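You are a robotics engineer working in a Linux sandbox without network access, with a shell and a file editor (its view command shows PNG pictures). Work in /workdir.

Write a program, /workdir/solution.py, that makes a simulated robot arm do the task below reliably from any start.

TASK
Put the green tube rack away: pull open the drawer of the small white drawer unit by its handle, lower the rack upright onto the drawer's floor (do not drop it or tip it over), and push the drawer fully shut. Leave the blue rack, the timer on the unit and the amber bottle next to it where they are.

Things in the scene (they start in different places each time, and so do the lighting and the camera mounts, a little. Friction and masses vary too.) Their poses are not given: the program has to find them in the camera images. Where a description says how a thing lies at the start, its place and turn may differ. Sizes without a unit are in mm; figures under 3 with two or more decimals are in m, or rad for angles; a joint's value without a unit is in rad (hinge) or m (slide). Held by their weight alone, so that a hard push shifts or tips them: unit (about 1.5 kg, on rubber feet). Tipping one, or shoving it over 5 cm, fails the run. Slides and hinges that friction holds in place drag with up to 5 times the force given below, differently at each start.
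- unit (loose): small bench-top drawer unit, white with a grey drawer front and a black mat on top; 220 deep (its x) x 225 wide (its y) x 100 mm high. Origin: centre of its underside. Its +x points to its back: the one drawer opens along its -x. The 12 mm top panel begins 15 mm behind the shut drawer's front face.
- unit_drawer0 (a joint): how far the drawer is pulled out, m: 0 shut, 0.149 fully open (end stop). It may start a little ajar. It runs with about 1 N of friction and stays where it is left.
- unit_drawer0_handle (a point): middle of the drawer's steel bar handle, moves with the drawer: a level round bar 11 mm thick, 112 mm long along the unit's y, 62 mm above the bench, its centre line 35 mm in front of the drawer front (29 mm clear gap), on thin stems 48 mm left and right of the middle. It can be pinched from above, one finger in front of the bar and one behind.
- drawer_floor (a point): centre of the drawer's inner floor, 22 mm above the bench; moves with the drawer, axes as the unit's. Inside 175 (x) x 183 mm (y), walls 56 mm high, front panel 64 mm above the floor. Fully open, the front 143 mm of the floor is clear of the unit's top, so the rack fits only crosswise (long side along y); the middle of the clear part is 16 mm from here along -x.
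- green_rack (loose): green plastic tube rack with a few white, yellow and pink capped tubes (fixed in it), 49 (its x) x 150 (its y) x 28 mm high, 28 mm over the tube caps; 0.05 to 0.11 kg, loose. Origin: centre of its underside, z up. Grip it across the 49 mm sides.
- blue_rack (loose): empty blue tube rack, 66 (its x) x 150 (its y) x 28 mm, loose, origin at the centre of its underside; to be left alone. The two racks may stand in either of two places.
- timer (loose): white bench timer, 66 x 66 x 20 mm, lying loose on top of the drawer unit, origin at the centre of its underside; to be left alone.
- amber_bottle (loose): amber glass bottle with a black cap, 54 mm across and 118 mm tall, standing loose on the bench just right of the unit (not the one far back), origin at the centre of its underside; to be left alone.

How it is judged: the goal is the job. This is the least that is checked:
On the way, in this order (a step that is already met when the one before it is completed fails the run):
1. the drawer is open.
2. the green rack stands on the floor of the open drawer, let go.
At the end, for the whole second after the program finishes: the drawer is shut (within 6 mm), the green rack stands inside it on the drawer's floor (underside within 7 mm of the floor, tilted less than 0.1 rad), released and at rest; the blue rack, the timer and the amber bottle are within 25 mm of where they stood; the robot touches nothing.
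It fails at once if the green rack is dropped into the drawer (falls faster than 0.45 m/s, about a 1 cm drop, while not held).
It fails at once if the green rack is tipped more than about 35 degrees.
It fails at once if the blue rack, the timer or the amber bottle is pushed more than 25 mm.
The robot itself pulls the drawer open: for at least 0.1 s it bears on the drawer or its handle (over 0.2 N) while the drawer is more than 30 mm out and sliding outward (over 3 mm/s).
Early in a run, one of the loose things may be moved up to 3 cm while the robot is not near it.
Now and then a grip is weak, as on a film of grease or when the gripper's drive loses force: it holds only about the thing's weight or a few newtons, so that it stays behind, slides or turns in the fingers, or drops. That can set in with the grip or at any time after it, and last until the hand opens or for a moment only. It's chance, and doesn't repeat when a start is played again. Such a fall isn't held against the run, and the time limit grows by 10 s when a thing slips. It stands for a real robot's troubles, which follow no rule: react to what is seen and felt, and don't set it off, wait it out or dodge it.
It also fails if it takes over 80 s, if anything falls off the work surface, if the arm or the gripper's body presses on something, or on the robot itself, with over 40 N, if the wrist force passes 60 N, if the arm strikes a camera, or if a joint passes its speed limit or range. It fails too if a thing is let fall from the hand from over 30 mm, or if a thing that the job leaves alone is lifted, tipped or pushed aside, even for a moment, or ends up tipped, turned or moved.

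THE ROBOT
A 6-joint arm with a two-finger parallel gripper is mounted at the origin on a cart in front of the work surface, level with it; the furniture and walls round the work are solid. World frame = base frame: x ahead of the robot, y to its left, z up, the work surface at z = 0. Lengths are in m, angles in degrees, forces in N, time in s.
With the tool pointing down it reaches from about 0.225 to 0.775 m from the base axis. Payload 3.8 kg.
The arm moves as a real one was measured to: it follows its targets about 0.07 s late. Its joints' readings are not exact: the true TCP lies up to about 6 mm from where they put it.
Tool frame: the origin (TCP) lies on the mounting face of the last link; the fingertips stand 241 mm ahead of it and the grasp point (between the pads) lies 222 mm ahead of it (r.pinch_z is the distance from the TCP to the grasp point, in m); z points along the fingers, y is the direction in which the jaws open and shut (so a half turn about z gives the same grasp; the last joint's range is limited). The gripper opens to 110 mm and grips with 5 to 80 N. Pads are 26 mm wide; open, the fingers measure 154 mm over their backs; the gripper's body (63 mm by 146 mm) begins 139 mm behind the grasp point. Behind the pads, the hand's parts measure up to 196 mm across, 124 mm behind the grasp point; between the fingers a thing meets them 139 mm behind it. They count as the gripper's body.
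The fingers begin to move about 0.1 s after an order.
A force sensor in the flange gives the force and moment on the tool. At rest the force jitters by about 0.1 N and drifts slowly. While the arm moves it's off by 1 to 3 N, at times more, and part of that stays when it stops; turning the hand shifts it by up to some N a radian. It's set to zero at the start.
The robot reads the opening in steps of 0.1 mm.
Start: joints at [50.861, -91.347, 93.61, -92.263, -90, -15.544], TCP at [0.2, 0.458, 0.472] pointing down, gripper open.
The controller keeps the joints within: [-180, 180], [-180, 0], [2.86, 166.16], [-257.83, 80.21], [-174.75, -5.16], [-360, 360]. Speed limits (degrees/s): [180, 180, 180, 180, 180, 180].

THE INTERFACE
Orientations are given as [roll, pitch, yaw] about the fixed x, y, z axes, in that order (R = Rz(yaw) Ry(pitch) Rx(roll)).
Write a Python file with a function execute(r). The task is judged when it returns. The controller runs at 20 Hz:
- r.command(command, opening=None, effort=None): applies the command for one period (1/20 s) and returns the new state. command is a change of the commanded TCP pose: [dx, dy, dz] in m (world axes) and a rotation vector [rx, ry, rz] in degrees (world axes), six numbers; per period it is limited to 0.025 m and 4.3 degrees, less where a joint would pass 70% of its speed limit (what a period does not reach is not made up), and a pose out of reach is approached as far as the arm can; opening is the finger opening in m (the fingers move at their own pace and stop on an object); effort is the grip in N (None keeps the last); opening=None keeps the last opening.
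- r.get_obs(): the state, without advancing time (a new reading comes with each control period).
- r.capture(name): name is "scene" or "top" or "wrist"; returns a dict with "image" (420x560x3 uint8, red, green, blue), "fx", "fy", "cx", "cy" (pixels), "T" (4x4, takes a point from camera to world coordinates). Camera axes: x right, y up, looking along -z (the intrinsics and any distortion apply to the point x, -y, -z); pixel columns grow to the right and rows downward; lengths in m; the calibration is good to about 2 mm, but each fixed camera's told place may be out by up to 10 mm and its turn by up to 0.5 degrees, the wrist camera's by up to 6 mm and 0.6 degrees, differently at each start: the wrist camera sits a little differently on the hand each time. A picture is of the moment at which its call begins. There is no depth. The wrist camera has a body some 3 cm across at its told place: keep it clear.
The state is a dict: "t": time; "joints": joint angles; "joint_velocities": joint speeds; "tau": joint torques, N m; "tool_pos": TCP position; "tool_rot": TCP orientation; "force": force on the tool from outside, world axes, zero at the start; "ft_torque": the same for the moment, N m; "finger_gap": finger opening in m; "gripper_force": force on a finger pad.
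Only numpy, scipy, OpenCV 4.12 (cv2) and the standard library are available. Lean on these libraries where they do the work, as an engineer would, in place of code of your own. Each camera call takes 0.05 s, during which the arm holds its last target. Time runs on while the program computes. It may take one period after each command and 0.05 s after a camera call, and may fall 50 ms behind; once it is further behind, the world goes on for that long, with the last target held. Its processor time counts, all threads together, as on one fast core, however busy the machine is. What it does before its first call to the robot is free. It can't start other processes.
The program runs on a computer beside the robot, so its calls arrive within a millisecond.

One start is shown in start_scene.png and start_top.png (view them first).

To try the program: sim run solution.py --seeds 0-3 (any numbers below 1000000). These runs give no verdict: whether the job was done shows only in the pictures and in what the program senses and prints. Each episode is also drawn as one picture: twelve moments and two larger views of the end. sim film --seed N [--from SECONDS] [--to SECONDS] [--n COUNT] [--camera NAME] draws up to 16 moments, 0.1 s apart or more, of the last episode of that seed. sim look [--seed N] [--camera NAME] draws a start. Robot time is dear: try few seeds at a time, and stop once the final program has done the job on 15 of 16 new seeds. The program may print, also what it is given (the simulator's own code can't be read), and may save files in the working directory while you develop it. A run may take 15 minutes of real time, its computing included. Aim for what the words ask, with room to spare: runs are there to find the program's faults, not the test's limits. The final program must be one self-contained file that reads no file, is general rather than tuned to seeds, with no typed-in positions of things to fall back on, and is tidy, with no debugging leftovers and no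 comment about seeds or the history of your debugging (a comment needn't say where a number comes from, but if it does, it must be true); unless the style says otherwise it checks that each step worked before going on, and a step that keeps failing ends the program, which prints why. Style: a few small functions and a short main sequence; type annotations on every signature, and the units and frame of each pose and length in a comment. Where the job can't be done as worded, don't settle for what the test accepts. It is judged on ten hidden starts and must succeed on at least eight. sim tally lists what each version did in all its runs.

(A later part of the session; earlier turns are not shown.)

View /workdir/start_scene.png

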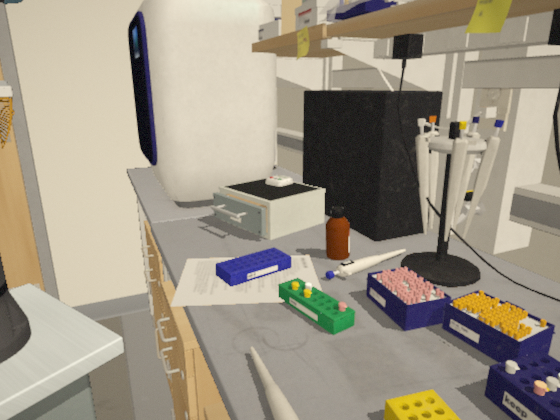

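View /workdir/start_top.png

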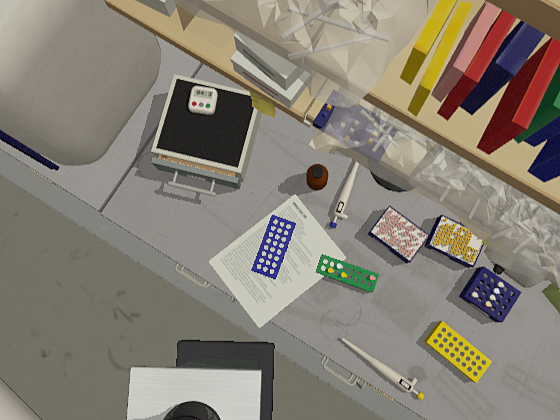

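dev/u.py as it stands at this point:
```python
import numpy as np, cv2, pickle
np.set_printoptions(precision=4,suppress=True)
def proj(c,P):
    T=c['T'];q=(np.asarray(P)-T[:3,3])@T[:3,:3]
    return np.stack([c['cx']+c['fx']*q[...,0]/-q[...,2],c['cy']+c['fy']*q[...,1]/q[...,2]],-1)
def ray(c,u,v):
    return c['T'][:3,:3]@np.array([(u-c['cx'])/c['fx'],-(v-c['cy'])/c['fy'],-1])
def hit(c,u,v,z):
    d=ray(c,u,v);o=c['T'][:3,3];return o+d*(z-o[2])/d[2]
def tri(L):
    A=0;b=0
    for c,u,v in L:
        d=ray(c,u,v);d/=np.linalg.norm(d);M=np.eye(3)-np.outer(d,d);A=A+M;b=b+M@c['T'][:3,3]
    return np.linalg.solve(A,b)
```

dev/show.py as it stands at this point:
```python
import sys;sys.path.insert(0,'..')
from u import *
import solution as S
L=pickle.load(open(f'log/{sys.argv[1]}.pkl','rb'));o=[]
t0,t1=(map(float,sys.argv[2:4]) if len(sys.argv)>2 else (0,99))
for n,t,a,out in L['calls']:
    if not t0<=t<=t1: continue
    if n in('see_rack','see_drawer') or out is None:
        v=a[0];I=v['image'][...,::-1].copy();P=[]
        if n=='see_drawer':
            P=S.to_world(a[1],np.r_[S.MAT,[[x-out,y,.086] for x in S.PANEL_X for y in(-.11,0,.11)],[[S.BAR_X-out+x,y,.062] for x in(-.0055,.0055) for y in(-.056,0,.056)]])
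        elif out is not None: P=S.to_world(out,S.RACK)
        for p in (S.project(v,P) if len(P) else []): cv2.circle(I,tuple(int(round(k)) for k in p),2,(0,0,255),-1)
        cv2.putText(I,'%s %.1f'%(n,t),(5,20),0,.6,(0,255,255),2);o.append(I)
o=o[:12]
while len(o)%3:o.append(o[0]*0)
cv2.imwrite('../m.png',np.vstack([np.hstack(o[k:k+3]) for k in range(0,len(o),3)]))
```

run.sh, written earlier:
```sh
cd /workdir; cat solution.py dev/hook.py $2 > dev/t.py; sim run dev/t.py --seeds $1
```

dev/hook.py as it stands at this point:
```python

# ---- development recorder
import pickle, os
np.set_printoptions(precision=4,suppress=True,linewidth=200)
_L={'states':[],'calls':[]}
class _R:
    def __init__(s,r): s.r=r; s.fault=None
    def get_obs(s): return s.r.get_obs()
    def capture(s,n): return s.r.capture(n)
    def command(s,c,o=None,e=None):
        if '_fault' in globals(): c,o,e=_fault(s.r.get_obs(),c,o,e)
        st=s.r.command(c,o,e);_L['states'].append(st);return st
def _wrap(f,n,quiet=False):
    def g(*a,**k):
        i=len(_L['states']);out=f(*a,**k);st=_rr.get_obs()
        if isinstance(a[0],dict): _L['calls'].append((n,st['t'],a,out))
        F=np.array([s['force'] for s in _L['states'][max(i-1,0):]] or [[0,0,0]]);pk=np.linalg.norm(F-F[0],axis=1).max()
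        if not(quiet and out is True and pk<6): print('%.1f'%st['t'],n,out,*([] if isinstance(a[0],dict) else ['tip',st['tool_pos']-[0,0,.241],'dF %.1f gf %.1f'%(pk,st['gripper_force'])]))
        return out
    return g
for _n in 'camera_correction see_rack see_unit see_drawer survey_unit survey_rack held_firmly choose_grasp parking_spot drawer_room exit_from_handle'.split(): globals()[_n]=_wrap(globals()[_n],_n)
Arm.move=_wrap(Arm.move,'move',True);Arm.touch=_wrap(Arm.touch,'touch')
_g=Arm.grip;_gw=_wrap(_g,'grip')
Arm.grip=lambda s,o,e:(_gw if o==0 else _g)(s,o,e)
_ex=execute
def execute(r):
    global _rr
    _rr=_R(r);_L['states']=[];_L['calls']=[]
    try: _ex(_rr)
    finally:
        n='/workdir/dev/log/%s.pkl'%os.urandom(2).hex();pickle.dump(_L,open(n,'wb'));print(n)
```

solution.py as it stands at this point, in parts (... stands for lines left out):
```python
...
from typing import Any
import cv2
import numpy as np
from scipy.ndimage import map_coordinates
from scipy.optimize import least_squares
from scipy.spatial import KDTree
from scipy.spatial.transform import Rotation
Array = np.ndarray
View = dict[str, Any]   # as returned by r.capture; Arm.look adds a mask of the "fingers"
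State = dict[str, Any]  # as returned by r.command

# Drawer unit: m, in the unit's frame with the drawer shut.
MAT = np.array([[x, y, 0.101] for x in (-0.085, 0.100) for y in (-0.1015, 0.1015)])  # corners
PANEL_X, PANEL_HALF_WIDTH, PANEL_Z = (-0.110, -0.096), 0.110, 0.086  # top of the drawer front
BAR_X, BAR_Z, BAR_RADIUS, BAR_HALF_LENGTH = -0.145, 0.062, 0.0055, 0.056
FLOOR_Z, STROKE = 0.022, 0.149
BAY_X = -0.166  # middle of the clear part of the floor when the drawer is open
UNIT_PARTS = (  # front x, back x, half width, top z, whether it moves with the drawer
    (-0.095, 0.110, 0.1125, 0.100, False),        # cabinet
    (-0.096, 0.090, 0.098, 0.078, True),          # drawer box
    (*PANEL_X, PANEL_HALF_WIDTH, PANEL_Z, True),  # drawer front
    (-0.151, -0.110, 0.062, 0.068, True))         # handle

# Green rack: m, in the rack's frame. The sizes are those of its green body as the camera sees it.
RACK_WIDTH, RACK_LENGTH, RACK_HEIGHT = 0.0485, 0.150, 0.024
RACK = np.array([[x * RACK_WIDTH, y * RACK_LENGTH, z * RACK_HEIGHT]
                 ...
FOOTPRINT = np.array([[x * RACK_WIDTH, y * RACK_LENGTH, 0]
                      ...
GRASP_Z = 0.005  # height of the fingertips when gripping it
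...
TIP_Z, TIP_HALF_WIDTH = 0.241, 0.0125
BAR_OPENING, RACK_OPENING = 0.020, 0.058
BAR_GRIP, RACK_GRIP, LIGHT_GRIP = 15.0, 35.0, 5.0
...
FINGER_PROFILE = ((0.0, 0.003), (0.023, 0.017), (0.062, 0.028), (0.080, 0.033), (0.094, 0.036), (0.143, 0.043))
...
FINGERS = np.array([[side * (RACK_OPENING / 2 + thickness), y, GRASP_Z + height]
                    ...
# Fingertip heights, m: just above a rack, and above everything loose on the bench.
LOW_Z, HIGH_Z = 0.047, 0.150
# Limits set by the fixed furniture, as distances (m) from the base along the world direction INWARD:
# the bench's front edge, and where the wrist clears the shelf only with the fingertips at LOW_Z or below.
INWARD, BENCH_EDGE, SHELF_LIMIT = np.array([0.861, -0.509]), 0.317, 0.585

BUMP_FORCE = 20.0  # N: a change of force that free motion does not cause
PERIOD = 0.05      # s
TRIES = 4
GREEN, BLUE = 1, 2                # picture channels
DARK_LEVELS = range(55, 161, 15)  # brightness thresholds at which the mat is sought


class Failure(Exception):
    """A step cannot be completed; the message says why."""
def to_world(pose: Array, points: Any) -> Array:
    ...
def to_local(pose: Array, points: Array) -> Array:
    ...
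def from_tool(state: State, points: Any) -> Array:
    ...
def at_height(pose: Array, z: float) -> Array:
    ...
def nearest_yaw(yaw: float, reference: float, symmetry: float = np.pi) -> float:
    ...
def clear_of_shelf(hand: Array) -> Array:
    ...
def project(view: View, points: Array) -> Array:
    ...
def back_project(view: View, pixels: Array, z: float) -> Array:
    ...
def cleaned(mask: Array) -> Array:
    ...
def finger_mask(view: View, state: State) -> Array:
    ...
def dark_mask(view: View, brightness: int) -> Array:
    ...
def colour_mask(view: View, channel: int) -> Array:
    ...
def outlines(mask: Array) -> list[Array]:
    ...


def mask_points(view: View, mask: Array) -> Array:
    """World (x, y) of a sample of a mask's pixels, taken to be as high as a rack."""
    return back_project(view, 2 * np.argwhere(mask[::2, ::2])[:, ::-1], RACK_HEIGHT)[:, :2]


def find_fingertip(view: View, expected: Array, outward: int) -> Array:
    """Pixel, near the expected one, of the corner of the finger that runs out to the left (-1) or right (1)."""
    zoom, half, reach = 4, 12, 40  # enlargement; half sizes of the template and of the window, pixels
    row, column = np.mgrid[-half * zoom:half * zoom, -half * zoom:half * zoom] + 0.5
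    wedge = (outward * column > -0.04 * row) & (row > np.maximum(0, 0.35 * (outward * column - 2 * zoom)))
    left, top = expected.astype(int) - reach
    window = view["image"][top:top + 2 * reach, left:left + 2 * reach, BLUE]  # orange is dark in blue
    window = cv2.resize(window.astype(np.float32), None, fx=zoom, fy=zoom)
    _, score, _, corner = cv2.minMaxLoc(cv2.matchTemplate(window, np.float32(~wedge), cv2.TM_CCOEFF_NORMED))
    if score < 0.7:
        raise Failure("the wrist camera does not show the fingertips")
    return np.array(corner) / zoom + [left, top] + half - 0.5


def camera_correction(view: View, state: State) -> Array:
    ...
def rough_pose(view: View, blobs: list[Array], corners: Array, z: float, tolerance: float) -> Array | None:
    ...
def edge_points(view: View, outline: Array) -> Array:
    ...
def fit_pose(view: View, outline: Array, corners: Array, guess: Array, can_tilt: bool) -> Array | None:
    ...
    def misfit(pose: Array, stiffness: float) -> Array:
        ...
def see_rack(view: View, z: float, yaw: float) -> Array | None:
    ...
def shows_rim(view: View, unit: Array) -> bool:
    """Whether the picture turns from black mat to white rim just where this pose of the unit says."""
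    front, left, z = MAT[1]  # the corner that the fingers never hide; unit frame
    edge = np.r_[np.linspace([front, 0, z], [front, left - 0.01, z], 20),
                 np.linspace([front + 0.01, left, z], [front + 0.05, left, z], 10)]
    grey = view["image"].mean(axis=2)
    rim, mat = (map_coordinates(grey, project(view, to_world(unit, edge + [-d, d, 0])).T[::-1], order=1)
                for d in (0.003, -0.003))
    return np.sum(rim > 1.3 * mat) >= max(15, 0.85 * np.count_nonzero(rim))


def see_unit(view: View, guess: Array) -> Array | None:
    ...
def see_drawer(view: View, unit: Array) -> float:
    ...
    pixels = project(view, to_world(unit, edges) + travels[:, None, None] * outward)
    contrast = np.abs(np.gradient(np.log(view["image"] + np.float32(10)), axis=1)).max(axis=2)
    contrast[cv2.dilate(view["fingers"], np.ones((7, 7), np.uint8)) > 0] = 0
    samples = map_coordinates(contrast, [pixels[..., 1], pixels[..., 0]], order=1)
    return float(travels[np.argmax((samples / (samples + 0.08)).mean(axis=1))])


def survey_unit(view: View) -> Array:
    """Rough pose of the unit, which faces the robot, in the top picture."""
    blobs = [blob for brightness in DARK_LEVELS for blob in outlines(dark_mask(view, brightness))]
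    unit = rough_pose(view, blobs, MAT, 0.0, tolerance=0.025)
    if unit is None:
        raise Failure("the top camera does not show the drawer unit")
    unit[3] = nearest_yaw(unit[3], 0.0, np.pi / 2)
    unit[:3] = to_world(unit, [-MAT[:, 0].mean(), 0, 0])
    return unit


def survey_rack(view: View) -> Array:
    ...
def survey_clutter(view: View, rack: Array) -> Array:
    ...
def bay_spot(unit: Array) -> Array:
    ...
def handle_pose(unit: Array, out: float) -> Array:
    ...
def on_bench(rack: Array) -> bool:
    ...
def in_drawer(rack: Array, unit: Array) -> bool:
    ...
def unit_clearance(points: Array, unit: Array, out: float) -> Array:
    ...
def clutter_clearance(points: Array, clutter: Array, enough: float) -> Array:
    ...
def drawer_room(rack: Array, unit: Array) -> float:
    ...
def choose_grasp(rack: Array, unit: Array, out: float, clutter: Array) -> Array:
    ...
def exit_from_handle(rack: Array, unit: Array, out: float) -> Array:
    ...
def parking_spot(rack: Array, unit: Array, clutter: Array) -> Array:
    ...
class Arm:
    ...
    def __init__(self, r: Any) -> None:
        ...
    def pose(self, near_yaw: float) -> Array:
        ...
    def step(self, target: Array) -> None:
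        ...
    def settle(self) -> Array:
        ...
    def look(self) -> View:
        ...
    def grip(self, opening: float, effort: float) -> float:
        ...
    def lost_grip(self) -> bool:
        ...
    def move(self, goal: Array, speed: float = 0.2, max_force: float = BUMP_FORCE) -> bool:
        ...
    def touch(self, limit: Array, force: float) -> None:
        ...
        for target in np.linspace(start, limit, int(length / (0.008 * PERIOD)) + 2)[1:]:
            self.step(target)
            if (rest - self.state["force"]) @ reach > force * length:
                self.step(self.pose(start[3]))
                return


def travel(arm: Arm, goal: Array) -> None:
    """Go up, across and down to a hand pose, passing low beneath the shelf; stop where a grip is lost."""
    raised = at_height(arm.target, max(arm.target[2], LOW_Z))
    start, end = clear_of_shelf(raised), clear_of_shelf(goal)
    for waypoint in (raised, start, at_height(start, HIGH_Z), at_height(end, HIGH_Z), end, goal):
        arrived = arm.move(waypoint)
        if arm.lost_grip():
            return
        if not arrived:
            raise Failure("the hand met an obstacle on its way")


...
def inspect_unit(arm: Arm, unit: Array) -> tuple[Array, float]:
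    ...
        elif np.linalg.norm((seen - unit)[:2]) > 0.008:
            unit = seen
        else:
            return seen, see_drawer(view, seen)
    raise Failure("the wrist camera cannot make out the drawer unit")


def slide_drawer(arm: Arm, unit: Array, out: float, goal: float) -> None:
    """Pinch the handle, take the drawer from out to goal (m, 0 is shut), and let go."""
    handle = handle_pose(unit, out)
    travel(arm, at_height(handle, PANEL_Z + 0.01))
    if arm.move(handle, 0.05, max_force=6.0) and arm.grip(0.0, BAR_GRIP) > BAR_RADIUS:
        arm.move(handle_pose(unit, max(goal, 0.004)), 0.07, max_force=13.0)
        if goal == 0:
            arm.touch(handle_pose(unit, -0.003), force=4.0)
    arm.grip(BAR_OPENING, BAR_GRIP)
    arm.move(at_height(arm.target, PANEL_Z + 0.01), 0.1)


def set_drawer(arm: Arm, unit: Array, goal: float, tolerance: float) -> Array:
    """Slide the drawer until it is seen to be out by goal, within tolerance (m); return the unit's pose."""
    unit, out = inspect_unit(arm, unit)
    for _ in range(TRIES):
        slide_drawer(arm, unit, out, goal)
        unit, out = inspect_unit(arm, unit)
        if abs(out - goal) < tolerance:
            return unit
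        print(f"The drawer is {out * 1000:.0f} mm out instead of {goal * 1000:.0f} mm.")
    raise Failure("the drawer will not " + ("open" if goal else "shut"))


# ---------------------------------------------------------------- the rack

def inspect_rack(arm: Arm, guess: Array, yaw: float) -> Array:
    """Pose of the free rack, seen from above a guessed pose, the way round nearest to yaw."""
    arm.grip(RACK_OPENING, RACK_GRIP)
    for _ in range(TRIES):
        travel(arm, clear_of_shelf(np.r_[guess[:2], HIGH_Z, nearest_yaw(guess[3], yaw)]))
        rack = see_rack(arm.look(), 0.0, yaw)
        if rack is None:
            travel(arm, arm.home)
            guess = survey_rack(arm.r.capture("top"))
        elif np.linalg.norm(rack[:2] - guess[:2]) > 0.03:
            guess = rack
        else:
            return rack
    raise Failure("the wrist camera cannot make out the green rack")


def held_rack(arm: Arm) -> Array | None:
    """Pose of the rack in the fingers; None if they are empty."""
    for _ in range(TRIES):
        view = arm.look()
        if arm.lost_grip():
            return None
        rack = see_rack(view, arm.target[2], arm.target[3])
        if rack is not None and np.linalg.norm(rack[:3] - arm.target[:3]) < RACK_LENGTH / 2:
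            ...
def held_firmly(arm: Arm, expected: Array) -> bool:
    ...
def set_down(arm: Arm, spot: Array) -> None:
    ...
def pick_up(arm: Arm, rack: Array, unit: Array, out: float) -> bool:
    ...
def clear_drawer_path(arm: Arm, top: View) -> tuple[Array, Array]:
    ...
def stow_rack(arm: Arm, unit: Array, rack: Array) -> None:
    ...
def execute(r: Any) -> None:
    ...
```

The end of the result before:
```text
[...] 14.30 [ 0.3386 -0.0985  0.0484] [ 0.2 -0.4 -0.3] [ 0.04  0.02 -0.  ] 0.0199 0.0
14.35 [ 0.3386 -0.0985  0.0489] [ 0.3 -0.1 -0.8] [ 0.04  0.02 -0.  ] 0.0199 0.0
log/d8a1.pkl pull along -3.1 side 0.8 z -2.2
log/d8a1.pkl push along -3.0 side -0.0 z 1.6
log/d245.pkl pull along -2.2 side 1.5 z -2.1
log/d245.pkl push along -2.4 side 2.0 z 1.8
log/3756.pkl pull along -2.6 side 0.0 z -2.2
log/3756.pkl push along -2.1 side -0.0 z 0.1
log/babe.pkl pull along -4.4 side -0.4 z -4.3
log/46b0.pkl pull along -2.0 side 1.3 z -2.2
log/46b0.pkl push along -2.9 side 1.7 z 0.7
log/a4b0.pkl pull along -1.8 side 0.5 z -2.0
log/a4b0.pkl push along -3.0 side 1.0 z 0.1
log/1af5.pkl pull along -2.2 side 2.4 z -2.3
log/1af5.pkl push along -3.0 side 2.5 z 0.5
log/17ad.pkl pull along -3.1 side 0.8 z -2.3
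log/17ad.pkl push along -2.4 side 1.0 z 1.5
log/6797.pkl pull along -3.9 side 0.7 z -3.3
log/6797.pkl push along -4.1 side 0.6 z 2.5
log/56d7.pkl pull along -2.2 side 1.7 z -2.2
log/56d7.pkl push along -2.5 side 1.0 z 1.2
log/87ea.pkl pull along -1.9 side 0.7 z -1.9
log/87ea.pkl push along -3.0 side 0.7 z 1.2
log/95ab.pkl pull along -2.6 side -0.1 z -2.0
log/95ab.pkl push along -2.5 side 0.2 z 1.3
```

```bash
cd /workdir; python3 - <<'E'
s=open('solution.py').read()
def rep(a,b):
    global s
    assert s.count(a)==1,(a,s.count(a));s=s.replace(a,b)
def between(a,b,new):
    global s
    i=s.index(a);j=s.index(b,i) if b else len(s);s=s[:i]+new+s[j:]
rep('def find_fingertip','''def brightness_at(view: View, points: Array) -> Array:
    """The picture's brightness at world points; 0 outside it."""
    return map_coordinates(view["image"].mean(axis=2), project(view, points).T[::-1], order=1).T


def find_fingertip''')
between('    grey = view["image"].mean(axis=2)\n','    return np.sum(rim','''    rim, mat = (brightness_at(view, to_world(unit, edge + [-d, d, 0])) for d in (0.003, -0.003))
''')
rep('def survey_unit','''def unit_drift(before: View, after: View, unit: Array) -> float:
    """How far (m) the unit has slid along its own x between two pictures from a fixed camera."""
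    patch = to_world(unit, [[x, y, MAT[0, 2]] for x in np.arange(0, 0.12, 0.003)
                            for y in np.arange(-0.1, 0.08, 0.008)])  # the rear half of its top
    shifts = np.arange(-0.06, 0.06, 0.001)
    inward = to_world(unit, [1, 0, 0]) - unit[:3]
    shifted = brightness_at(after, patch + shifts[:, None, None] * inward)
    return abs(shifts[np.argmax(np.corrcoef(brightness_at(before, patch), shifted)[0, 1:])])


def survey_unit''')
rep('''

def travel(''','''
    def slide(self, stroke: Array, press: float, unloaded: State, lowest: float) -> bool:
        """Take a gripped handle through a level world vector, giving way sideways and bearing down with
        press (N), but not below the fingertip height lowest; False if it jams or the grip is lost."""
        side = np.cross([0, 0, 1], stroke) / np.linalg.norm(stroke)
        for share in np.diff(1 - np.cos(np.linspace(0, np.pi, 13)), prepend=[0, 0]) / 2:
            force = self.state["force"] - unloaded["force"]
            # In motion the moment gives a steadier reading of the side force than the force itself.
            side_force = np.cross([0, 0, 1], self.state["ft_torque"] - unloaded["ft_torque"]) @ side / TIP_Z
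            target = self.target + np.r_[share * stroke + SIDE_YIELD * side_force * side, 0]
            target[2] = max(lowest, target[2] + PRESS_YIELD * (force[2] - press))
            self.step(target)
            if np.linalg.norm(force[:2]) > JAM_FORCE or self.lost_grip():
                return False
        return True


def travel(''')
rep('''PERIOD = 0.05      # s
''','''JAM_FORCE = 12.0   # N: more than a running drawer resists with
SIDE_YIELD, PRESS_YIELD = 5e-5, 2.5e-5  # m per N and period by which the hand gives way on the handle
PERIOD = 0.05  # s
''')
between("def slide_drawer","# ------",'''def slide_drawer(arm: Arm, unit: Array, out: float, goal: float) -> None:
    """Pinch the handle, take the drawer from out to goal (m, 0 is shut) in short strokes, and let go.

    A stiff drawer can drag the unit along, so the hand bears down on the handle: less as the
    drawer comes out, so as not to tip the unit, and more if the unit is seen to slide.
    """
    handle, stop = handle_pose(unit, out), max(goal, 0.004)
    travel(arm, at_height(handle, PANEL_Z + 0.01))
    arm.settle()
    unloaded = arm.state
    if arm.move(handle, 0.05, max_force=6.0) and arm.grip(0.0, BAR_GRIP) > BAR_RADIUS:
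        before, drift = arm.r.capture("scene"), 0.0
        stages = np.linspace(out, stop, int(np.ceil(abs(stop - out) / 0.025)) + 1)
        for start, end in zip(stages, stages[1:]):
            press = 4.0 - 3.0 * end / STROKE + min(3.0, 300 * drift)  # N
            stroke = (handle_pose(unit, end) - handle_pose(unit, start))[:3]
            running = arm.slide(stroke, press, unloaded, lowest=handle[2] - 0.003)
            drift = unit_drift(before, arm.r.capture("scene"), unit)
            if not running or drift > MAX_DRIFT:
                break
        else:
            if goal == 0:
                arm.touch(arm.target + handle_pose(unit, -0.003) - handle_pose(unit, stop), force=4.0)
    arm.grip(BAR_OPENING, BAR_GRIP)
    arm.move(at_height(arm.target, PANEL_Z + 0.01), 0.1)


def set_drawer(arm: Arm, unit: Array, goal: float, tolerance: float) -> Array:
    """Slide the drawer until it is seen to be out by goal, within tolerance (m); return the unit's pose."""
    unit, out = inspect_unit(arm, unit)
    place = unit[:2]
    for _ in range(TRIES):
        slide_drawer(arm, unit, out, goal)
        unit, out = inspect_unit(arm, unit)
        if abs(out - goal) < tolerance:
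            print(f"The drawer is {out * 1000:.0f} mm out; "
                  f"the unit moved {np.linalg.norm(unit[:2] - place) * 1000:.0f} mm.")
            return unit
        if np.linalg.norm(unit[:2] - place) > MAX_DRIFT - 0.005:
            raise Failure("the unit slides on the bench instead of its drawer")
        print(f"The drawer is {out * 1000:.0f} mm out instead of {goal * 1000:.0f} mm.")
    raise Failure("the drawer will not " + ("open" if goal else "shut"))


''')
between("        if abs(out - goal) < tolerance:\n            print",'    raise Failure("the drawer will not','''        drift = np.linalg.norm(unit[:2] - place)
        print(f"The drawer is {out * 1000:.1f} mm out (goal {goal * 1000:.0f}); the unit slid {drift * 1000:.1f} mm.")
        if abs(out - goal) < tolerance:
            return unit
        if drift > 0.8 * MAX_DRIFT:
            raise Failure("the whole unit slides on the bench along with its drawer")
''')
rep("FLOOR_Z, STROKE = 0.022, 0.149\n","FLOOR_Z, STROKE = 0.022, 0.149\nMAX_DRIFT = 0.025  # how far the unit may slide on the bench before the hand lets go\n")
rep('''arm.touch(arm.target + handle_pose(unit, -0.003) - handle_pose(unit, stop), force=4.0)''','''arm.touch(arm.target + handle_pose(unit, -0.003) - handle_pose(unit, stop), force=4.0)''')
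open('solution.py','w').write(s)
E
python3 -m pyflakes solution.py; sed -i 's/survey_rack held_firmly/survey_rack unit_drift held_firmly/' dev/hook.py; bash dev/run.sh 1001 | tee dev/o.txt | grep -v -e held_firmly.True -e exit_from -e survey -e see_rack -e choose; cd dev; python3 - <<'E'
from u import *
import re
L=pickle.load(open(re.findall(r'/\S+pkl',open('o.txt').read())[0],'rb'))
for s in L['states'][::3]:
    if s['finger_gap']<.012: print('%.2f'%s['t'],s['tool_pos']-[0,0,.241],s['force'].round(1),s['ft_torque'].round(2),'%.4f %.1f'%(s['finger_gap'],s['gripper_force']))
E
```

```text
seed 1001: ran (47.25 s, 0.05 s of it while the program computed)
  peaks (forces smoothed over 0.04 s; joint_speed as a share of its limit): {'wrist_N': 11.29, 'joint_speed': 0.32}
  printed:
    0.1 camera_correction [-0.0032  0.0023  0.0015]
    0.1 drawer_room 0.027485684977581734 tip [0.2001 0.4582 0.2314] dF 0.0 gf 0.0
    4.5 see_unit [ 0.6293 -0.1365 -0.0008 -0.1296  0.    ]
    5.0 see_unit [ 0.6291 -0.1364 -0.0007 -0.1293 -0.    ]
    5.0 see_drawer 0.028000000000000032
    7.8 drawer_room 0.007086809750140838 tip [ 0.3991 -0.293   0.15  ] dF 0.0 gf 0.0
    9.2 see_unit [ 0.6291 -0.1363 -0.0007 -0.1293 -0.    ]
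    9.2 see_drawer 0.028000000000000032
    11.9 grip 0.008316 tip [ 0.4575 -0.114   0.0483] dF 3.0 gf 15.0
    12.7 unit_drift 5.551115123125783e-17
    13.4 unit_drift 5.551115123125783e-17
    14.2 unit_drift 5.551115123125783e-17
    14.9 unit_drift 5.551115123125783e-17
    15.7 unit_drift 5.551115123125783e-17
    18.4 see_unit [ 0.6291 -0.1363 -0.0007 -0.1294 -0.    ]
    18.4 see_drawer 0.14650000000000013
    The drawer is 146.5 mm out (goal 148); the unit slid 0.0 mm.
    24.1 grip 0.045540000000000004 tip [ 0.3856 -0.2931  0.003 ] dF 0.8 gf 35.0
    28.0 see_unit [ 0.6292 -0.1363 -0.0008 -0.1296 -0.    ]
    32.1 touch None tip [ 0.4646 -0.1152  0.0249] dF 6.3 gf 35.0
    34.9 see_unit [ 0.6291 -0.1363 -0.0007 -0.1293 -0.    ]
    34.9 see_drawer 0.14650000000000013
    38.1 grip 0.008316 tip [ 0.34   -0.0987  0.0482] dF 1.9 gf 15.0
    38.9 unit_drift 5.551115123125783e-17
    39.6 unit_drift 5.551115123125783e-17
    40.4 unit_drift 5.551115123125783e-17
    41.1 unit_drift 5.551115123125783e-17
    41.9 unit_drift 5.551115123125783e-17
    42.6 unit_drift 5.551115123125783e-17
    43.6 touch None tip [ 0.4866 -0.1183  0.0481] dF 7.2 gf 15.0
    45.9 see_unit [ 0.6296 -0.1364 -0.0006 -0.1291 -0.    ]
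    45.9 see_drawer -0.0004999999999999952
    The drawer is -0.5 mm out (goal 0); the unit slid 0.5 mm.
    The rack is in the drawer and the drawer is shut.
    /workdir/dev/log/5786.pkl
seed 1001 drawn, picture: /workdir/pics/film_24_1001.png
1 run
11.80 [ 0.4575 -0.114   0.0482] [-1.8 -0.2  2.6] [ 0.12  0.68 -0.03] 0.0083 15.0
12.00 [ 0.4575 -0.114   0.0483] [-1.8 -0.5  2. ] [ 0.12  0.67 -0.04] 0.0083 15.0
12.15 [ 0.4572 -0.114   0.0483] [ 3.8 -1.2 -1.4] [-0.16 -1.21 -0.03] 0.0083 15.0
12.30 [ 0.4523 -0.1133  0.0482] [ 4.1 -1.4 -0.2] [-0.01 -1.57 -0.04] 0.0083 15.0
12.45 [ 0.4436 -0.1121  0.0481] [ 5.  -0.   1.9] [ 0.01 -1.48 -0.03] 0.0083 15.0
12.60 [ 0.4362 -0.111   0.048 ] [ 3.7 -1.4  1.3] [-0.08 -1.34 -0.04] 0.0083 15.0
12.80 [ 0.4341 -0.1108  0.048 ] [ 4.3 -1.5  3.4] [-0.11 -1.42 -0.04] 0.0083 15.0
12.95 [ 0.4326 -0.1106  0.0481] [ 5.9 -1.6  3.1] [-0.16 -1.59 -0.03] 0.0083 15.0
13.10 [ 0.4259 -0.1097  0.048 ] [ 4.8 -0.6  1.7] [-0.11 -1.55 -0.03] 0.0083 15.0
13.25 [ 0.417  -0.1084  0.048 ] [ 3.8 -1.8  2.1] [-0.07 -1.43 -0.04] 0.0083 15.0
13.40 [ 0.4111 -0.1076  0.048 ] [ 3.9 -1.   3.4] [-0.14 -1.33 -0.04] 0.0083 15.0
13.60 [ 0.4102 -0.1075  0.048 ] [ 4.6 -0.7  2.2] [-0.17 -1.46 -0.03] 0.0083 15.0
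13.75 [ 0.4071 -0.1071  0.048 ] [ 5.1 -0.6  1.6] [-0.09 -1.59 -0.03] 0.0083 15.0
13.90 [ 0.3991 -0.106   0.048 ] [ 5.3 -0.9  1.5] [-0.12 -1.55 -0.03] 0.0083 15.0
14.05 [ 0.3906 -0.1049  0.048 ] [4.3 0.1 2.8] [-0.09 -1.42 -0.03] 0.0083 15.0
14.25 [ 0.3865 -0.1043  0.048 ] [ 4.1 -0.7  2.2] [-0.18 -1.4  -0.03] 0.0083 15.0
14.40 [ 0.3861 -0.1043  0.0481] [ 5.2 -0.5  2.5] [-0.17 -1.58 -0.03] 0.0083 15.0
14.55 [ 0.381  -0.1036  0.048 ] [ 4.5 -1.1  0.9] [-0.11 -1.6  -0.03] 0.0083 15.0
14.70 [ 0.3723 -0.1024  0.048 ] [ 4.2 -0.8  0.6] [-0.09 -1.5  -0.03] 0.0083 15.0
14.85 [ 0.3648 -0.1014  0.0479] [ 4.9 -0.3  1.8] [-0.08 -1.36 -0.03] 0.0083 15.0
15.05 [ 0.3627 -0.1011  0.048 ] [ 4.5 -1.3  1.6] [-0.19 -1.41 -0.03] 0.0083 15.0
15.20 [ 0.3612 -0.1009  0.048 ] [ 5.5 -0.4  1.9] [-0.13 -1.6  -0.03] 0.0083 15.0
15.35 [ 0.3545 -0.1     0.048 ] [4.2 0.1 0.7] [-0.11 -1.54 -0.03] 0.0083 15.0
15.50 [ 0.3456 -0.0988  0.048 ] [ 5.  -0.3  1.5] [-0.09 -1.43 -0.03] 0.0083 15.0
15.65 [ 0.3397 -0.098   0.048 ] [ 3.7 -0.7  1.6] [-0.14 -1.28 -0.03] 0.0083 15.0
37.95 [ 0.34   -0.0987  0.0483] [-0.2  0.5  0.7] [ 0.1   0.23 -0.01] 0.0111 0.9
38.10 [ 0.34   -0.0987  0.0482] [-2.5  0.7  1. ] [ 0.11  0.69 -0.04] 0.0083 15.0
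38.30 [ 0.34   -0.0987  0.0482] [-3.8  0.9  1.4] [ 0.2   1.05 -0.03] 0.0083 15.0
38.45 [ 0.343  -0.0991  0.0481] [-5.6  0.8  1.8] [ 0.25  1.62 -0.03] 0.0084 15.0
38.60 [ 0.3509 -0.1001  0.0482] [-6.1  0.7  1.7] [ 0.14  1.56 -0.05] 0.0084 15.0
38.75 [ 0.3593 -0.1013  0.0482] [-4.4  0.3  0.7] [ 0.16  1.41 -0.04] 0.0084 15.0
38.95 [ 0.3634 -0.1018  0.0482] [-5.   0.5  2. ] [ 0.19  1.42 -0.04] 0.0083 15.0
39.10 [ 0.3639 -0.1019  0.0482] [-5.7  0.9  2.4] [ 0.21  1.59 -0.05] 0.0084 15.0
39.25 [ 0.3688 -0.1025  0.0482] [-5.9  0.8  2.7] [ 0.18  1.62 -0.04] 0.0084 15.0
39.40 [ 0.3775 -0.1037  0.0482] [-5.3 -0.3  0.4] [ 0.17  1.51 -0.05] 0.0084 15.0
39.55 [ 0.3848 -0.1047  0.0482] [-4.4  0.6  1.8] [ 0.19  1.36 -0.04] 0.0083 15.0
39.75 [ 0.387  -0.105   0.0482] [-5.   0.8  2.8] [ 0.19  1.42 -0.04] 0.0083 15.0
39.90 [ 0.3884 -0.1052  0.0482] [-5.4  0.3  2.4] [ 0.17  1.64 -0.04] 0.0084 15.0
40.05 [ 0.395  -0.1061  0.0482] [-5.6 -0.2  1.8] [ 0.18  1.58 -0.04] 0.0084 15.0
40.20 [ 0.4039 -0.1073  0.0482] [-5.   0.   3.2] [ 0.18  1.45 -0.04] 0.0084 15.0
40.35 [ 0.4097 -0.1081  0.0482] [-5. -0.  2.] [ 0.16  1.33 -0.04] 0.0083 15.0
40.55 [ 0.4106 -0.1082  0.0482] [-5.1  0.7  2.8] [ 0.22  1.5  -0.04] 0.0084 15.0
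40.70 [ 0.4136 -0.1086  0.0482] [-5.5  0.3  2.3] [ 0.18  1.63 -0.04] 0.0084 15.0
40.85 [ 0.4215 -0.1097  0.0482] [-5.   0.4  2. ] [ 0.21  1.54 -0.04] 0.0084 15.0
41.00 [ 0.4299 -0.1108  0.0482] [-4.9 -0.7  1.6] [ 0.18  1.41 -0.04] 0.0084 15.0
41.20 [ 0.4341 -0.1113  0.0482] [-3.9  0.3  3.4] [ 0.23  1.41 -0.04] 0.0083 15.0
41.35 [ 0.4345 -0.1114  0.0482] [-5.4  0.5  3.3] [ 0.2   1.6  -0.04] 0.0084 15.0
41.50 [ 0.4394 -0.112   0.0482] [-5.9 -0.5  3.1] [ 0.17  1.62 -0.04] 0.0084 15.0
41.65 [ 0.4481 -0.1132  0.0482] [-5.  -0.1  2.8] [ 0.19  1.5  -0.05] 0.0084 15.0
41.80 [ 0.4555 -0.1142  0.0482] [-2.8 -0.2  2.9] [ 0.18  1.35 -0.03] 0.0083 15.0
42.00 [ 0.4576 -0.1145  0.0482] [-4.5  0.   3. ] [ 0.2   1.43 -0.03] 0.0083 15.0
42.15 [ 0.459  -0.1147  0.0482] [-5.7  0.2  4.1] [ 0.22  1.62 -0.04] 0.0084 15.0
42.30 [ 0.4657 -0.1156  0.0482] [-5.5 -0.   2.7] [ 0.19  1.58 -0.04] 0.0084 15.0
42.45 [ 0.4745 -0.1167  0.0481] [-5.   1.1  4.1] [ 0.23  1.44 -0.04] 0.0084 15.0
42.60 [ 0.4804 -0.1175  0.0482] [-3.7  0.3  4.7] [ 0.16  1.31 -0.04] 0.0083 15.0
42.80 [ 0.4812 -0.1176  0.0482] [-4.9  0.2  4.5] [ 0.15  1.38 -0.05] 0.0083 15.0
42.95 [ 0.4815 -0.1176  0.0482] [-5.7  0.   5. ] [ 0.15  1.48 -0.04] 0.0084 15.0
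43.10 [ 0.4826 -0.1178  0.0482] [-5.1  0.4  4.4] [ 0.15  1.47 -0.04] 0.0084 15.0
43.25 [ 0.4838 -0.118   0.0482] [-5.4  0.2  4.7] [ 0.14  1.46 -0.05] 0.0084 15.0
43.40 [ 0.4849 -0.1181  0.0482] [-5.3  0.4  4.2] [ 0.13  1.47 -0.04] 0.0084 15.0
43.55 [ 0.486  -0.1182  0.0482] [-8.3  0.7  5.8] [ 0.31  2.53 -0.04] 0.0084 15.0
43.70 [ 0.4863 -0.1184  0.0482] [-4.7 -0.2  3.7] [ 0.04  1.34 -0.04] 0.0083 15.0
```

```bash
cd /workdir; cat > dev/up.py <<'E'
_sl=Arm.slide
Arm.slide=lambda s,st,p,u,lowest:_sl(s,st,-5.0,u,lowest)
E
bash dev/run.sh 1001 dev/up.py | tail -12; sim run solution.py --seeds 2000-2007 | grep -v drawn
```

```text
    9.2 see_drawer 0.028000000000000032
    11.9 grip 0.008316 tip [ 0.4575 -0.114   0.0483] dF 3.0 gf 15.0
    12.7 unit_drift 0.021999999999999964
    13.4 unit_drift 0.045999999999999985
    15.8 see_unit [ 0.5827 -0.1297 -0.0008 -0.127  -0.    ]
    16.6 see_unit [ 0.5822 -0.1297 -0.0007 -0.1258 -0.    ]
    16.6 see_drawer 0.02750000000000003
    The drawer is 27.5 mm out (goal 148); the unit slid 47.5 mm.
    Stopped: the whole unit slides on the bench along with its drawer.
    /workdir/dev/log/d9a5.pkl
seed 1001 drawn, picture: /workdir/pics/film_25_1001.png
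1 run
seed 2000: ran (69.7 s)
  peaks (forces smoothed over 0.04 s; joint_speed as a share of its limit): {'wrist_N': 10.45, 'joint_speed': 0.25}
  printed:
    The drawer is 147.0 mm out (goal 148); the unit slid 0.2 mm.
    The rack does not stand in the drawer yet.
    The rack does not stand in the drawer yet.
    The drawer is -0.5 mm out (goal 0); the unit slid 0.1 mm.
    The rack is in the drawer and the drawer is shut.
seed 2001: ran (43.4 s)
  peaks (forces smoothed over 0.04 s; joint_speed as a share of its limit): {'wrist_N': 9.46, 'joint_speed': 0.49}
  printed:
    The drawer is 148.0 mm out (goal 148); the unit slid 0.0 mm.
    The drawer is 0.0 mm out (goal 0); the unit slid 0.1 mm.
    The rack is in the drawer and the drawer is shut.
seed 2002: ran (43.85 s)
  peaks (forces smoothed over 0.04 s; joint_speed as a share of its limit): {'wrist_N': 11.9, 'joint_speed': 0.49}
  printed:
    The drawer is 147.5 mm out (goal 148); the unit slid 0.2 mm.
    The drawer is -0.5 mm out (goal 0); the unit slid 0.1 mm.
    The rack is in the drawer and the drawer is shut.
seed 2003: ran (43.5 s)
  peaks (forces smoothed over 0.04 s; joint_speed as a share of its limit): {'wrist_N': 11.17, 'joint_speed': 0.26}
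  printed:
    The drawer is 148.0 mm out (goal 148); the unit slid 0.1 mm.
    The drawer is 0.0 mm out (goal 0); the unit slid 0.1 mm.
    The rack is in the drawer and the drawer is shut.
seed 2004: ran (60.3 s, 0.1 s of it while the program computed)
  peaks (forces smoothed over 0.04 s; joint_speed as a share of its limit): {'wrist_N': 12.88, 'joint_speed': 0.45}
  printed:
    The drawer is 148.0 mm out (goal 148); the unit slid 0.0 mm.
    The drawer is 0.0 mm out (goal 0); the unit slid 0.1 mm.
    The rack is in the drawer and the drawer is shut.
seed 2005: ran (44.2 s)
  peaks (forces smoothed over 0.04 s; joint_speed as a share of its limit): {'wrist_N': 12.26, 'joint_speed': 0.27}
  printed:
    The drawer is 147.0 mm out (goal 148); the unit slid 0.1 mm.
    The drawer is -0.5 mm out (goal 0); the unit slid 0.1 mm.
    The rack is in the drawer and the drawer is shut.
seed 2006: ran (45.3 s)
  peaks (forces smoothed over 0.04 s; joint_speed as a share of its limit): {'wrist_N': 11.17, 'joint_speed': 0.25}
  printed:
    The drawer is 148.5 mm out (goal 148); the unit slid 0.1 mm.
    The drawer is 0.0 mm out (goal 0); the unit slid 0.1 mm.
    The rack is in the drawer and the drawer is shut.
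seed 2007: ran (45.3 s)
  peaks (forces smoothed over 0.04 s; joint_speed as a share of its limit): {'wrist_N': 11.71, 'joint_speed': 0.24}
  printed:
    The drawer is 146.0 mm out (goal 148); the unit slid 0.0 mm.
    The drawer is -0.5 mm out (goal 0); the unit slid 0.1 mm.
    The rack is in the drawer and the drawer is shut.
8 run
```

```bash
cd /workdir; sed -i 's/>19/>27/' dev/stop.py; cp pics/film_*_2000.png dev/f2000.png; bash dev/run.sh 2000 dev/stop.py | tee dev/o.txt; cd dev; n=$(grep -o '....\.pkl' o.txt | cut -c1-4); python3 show.py $n
```

View /workdir/dev/f2000.png

View /workdir/m.png

```text
seed 2000: ran (28.35 s)
  peaks (forces smoothed over 0.04 s; joint_speed as a share of its limit): {'wrist_N': 4.71, 'joint_speed': 0.25}
  printed:
    0.1 camera_correction [ 0.0013 -0.0007 -0.0014]
    0.1 survey_unit [ 0.6926 -0.0373  0.     -0.2015  0.    ]
    0.1 survey_rack [ 0.3462 -0.3541  0.      1.9868  0.    ]
    0.1 drawer_room 0.20395398284572602 tip [0.2001 0.4582 0.2314] dF 0.0 gf 0.0
    4.1 see_unit [ 0.6826 -0.0448 -0.0017 -0.2105  0.    ]
    4.7 see_unit [ 0.6824 -0.0449 -0.0014 -0.209   0.    ]
    4.7 see_drawer 0.007500000000000012
    7.3 grip 0.008316 tip [ 0.5332 -0.0132  0.0475] dF 0.9 gf 15.0
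    8.2 unit_drift 5.551115123125783e-17
    8.9 unit_drift 5.551115123125783e-17
    9.7 unit_drift 5.551115123125783e-17
    10.4 unit_drift 5.551115123125783e-17
    11.2 unit_drift 5.551115123125783e-17
    11.9 unit_drift 5.551115123125783e-17
    14.7 see_unit [ 0.6824 -0.0447 -0.0013 -0.2094  0.    ]
    14.7 see_drawer 0.14700000000000013
    The drawer is 147.0 mm out (goal 148); the unit slid 0.2 mm.
    17.6 see_rack [ 0.3506 -0.371  -0.0035 -1.1613 -0.0408]
    17.8 choose_grasp [ 0.3508 -0.3709  0.0015 -1.1613] tip [ 0.3462 -0.3541  0.15  ] dF 0.0 gf 0.0
    19.1 see_rack [ 0.3508 -0.3706 -0.002  -1.1582 -0.0252]
    19.1 choose_grasp [ 0.3509 -0.3706  0.003  -1.1582] tip [ 0.3508 -0.3709  0.047 ] dF 0.0 gf 0.0
    20.9 grip 0.045540000000000004 tip [ 0.3509 -0.3706  0.003 ] dF 0.6 gf 35.0
    20.9 exit_from_handle [0. 0. 0. 0.] tip [ 0.3509 -0.3706  0.003 ] dF 0.0 gf 35.0
    21.6 see_rack [ 0.351  -0.3704  0.0106 -1.1581 -0.0235]
    21.6 held_firmly True tip [ 0.3509 -0.3705  0.015 ] dF 1.0 gf 35.0
    22.6 see_rack [ 0.351  -0.3704  0.0426 -1.1578 -0.0229]
    22.6 held_firmly True tip [ 0.3509 -0.3705  0.0469] dF 1.0 gf 35.0
    25.9 see_unit [ 0.6825 -0.0449 -0.0016 -0.2088  0.    ]
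    26.1 see_rack [ 0.5199 -0.01    0.1455 -0.2089 -0.0211]
    Stopped: dev stop.
    /workdir/dev/log/18e6.pkl
seed 2000 drawn, picture: /workdir/pics/film_34_2000.png
1 run
```

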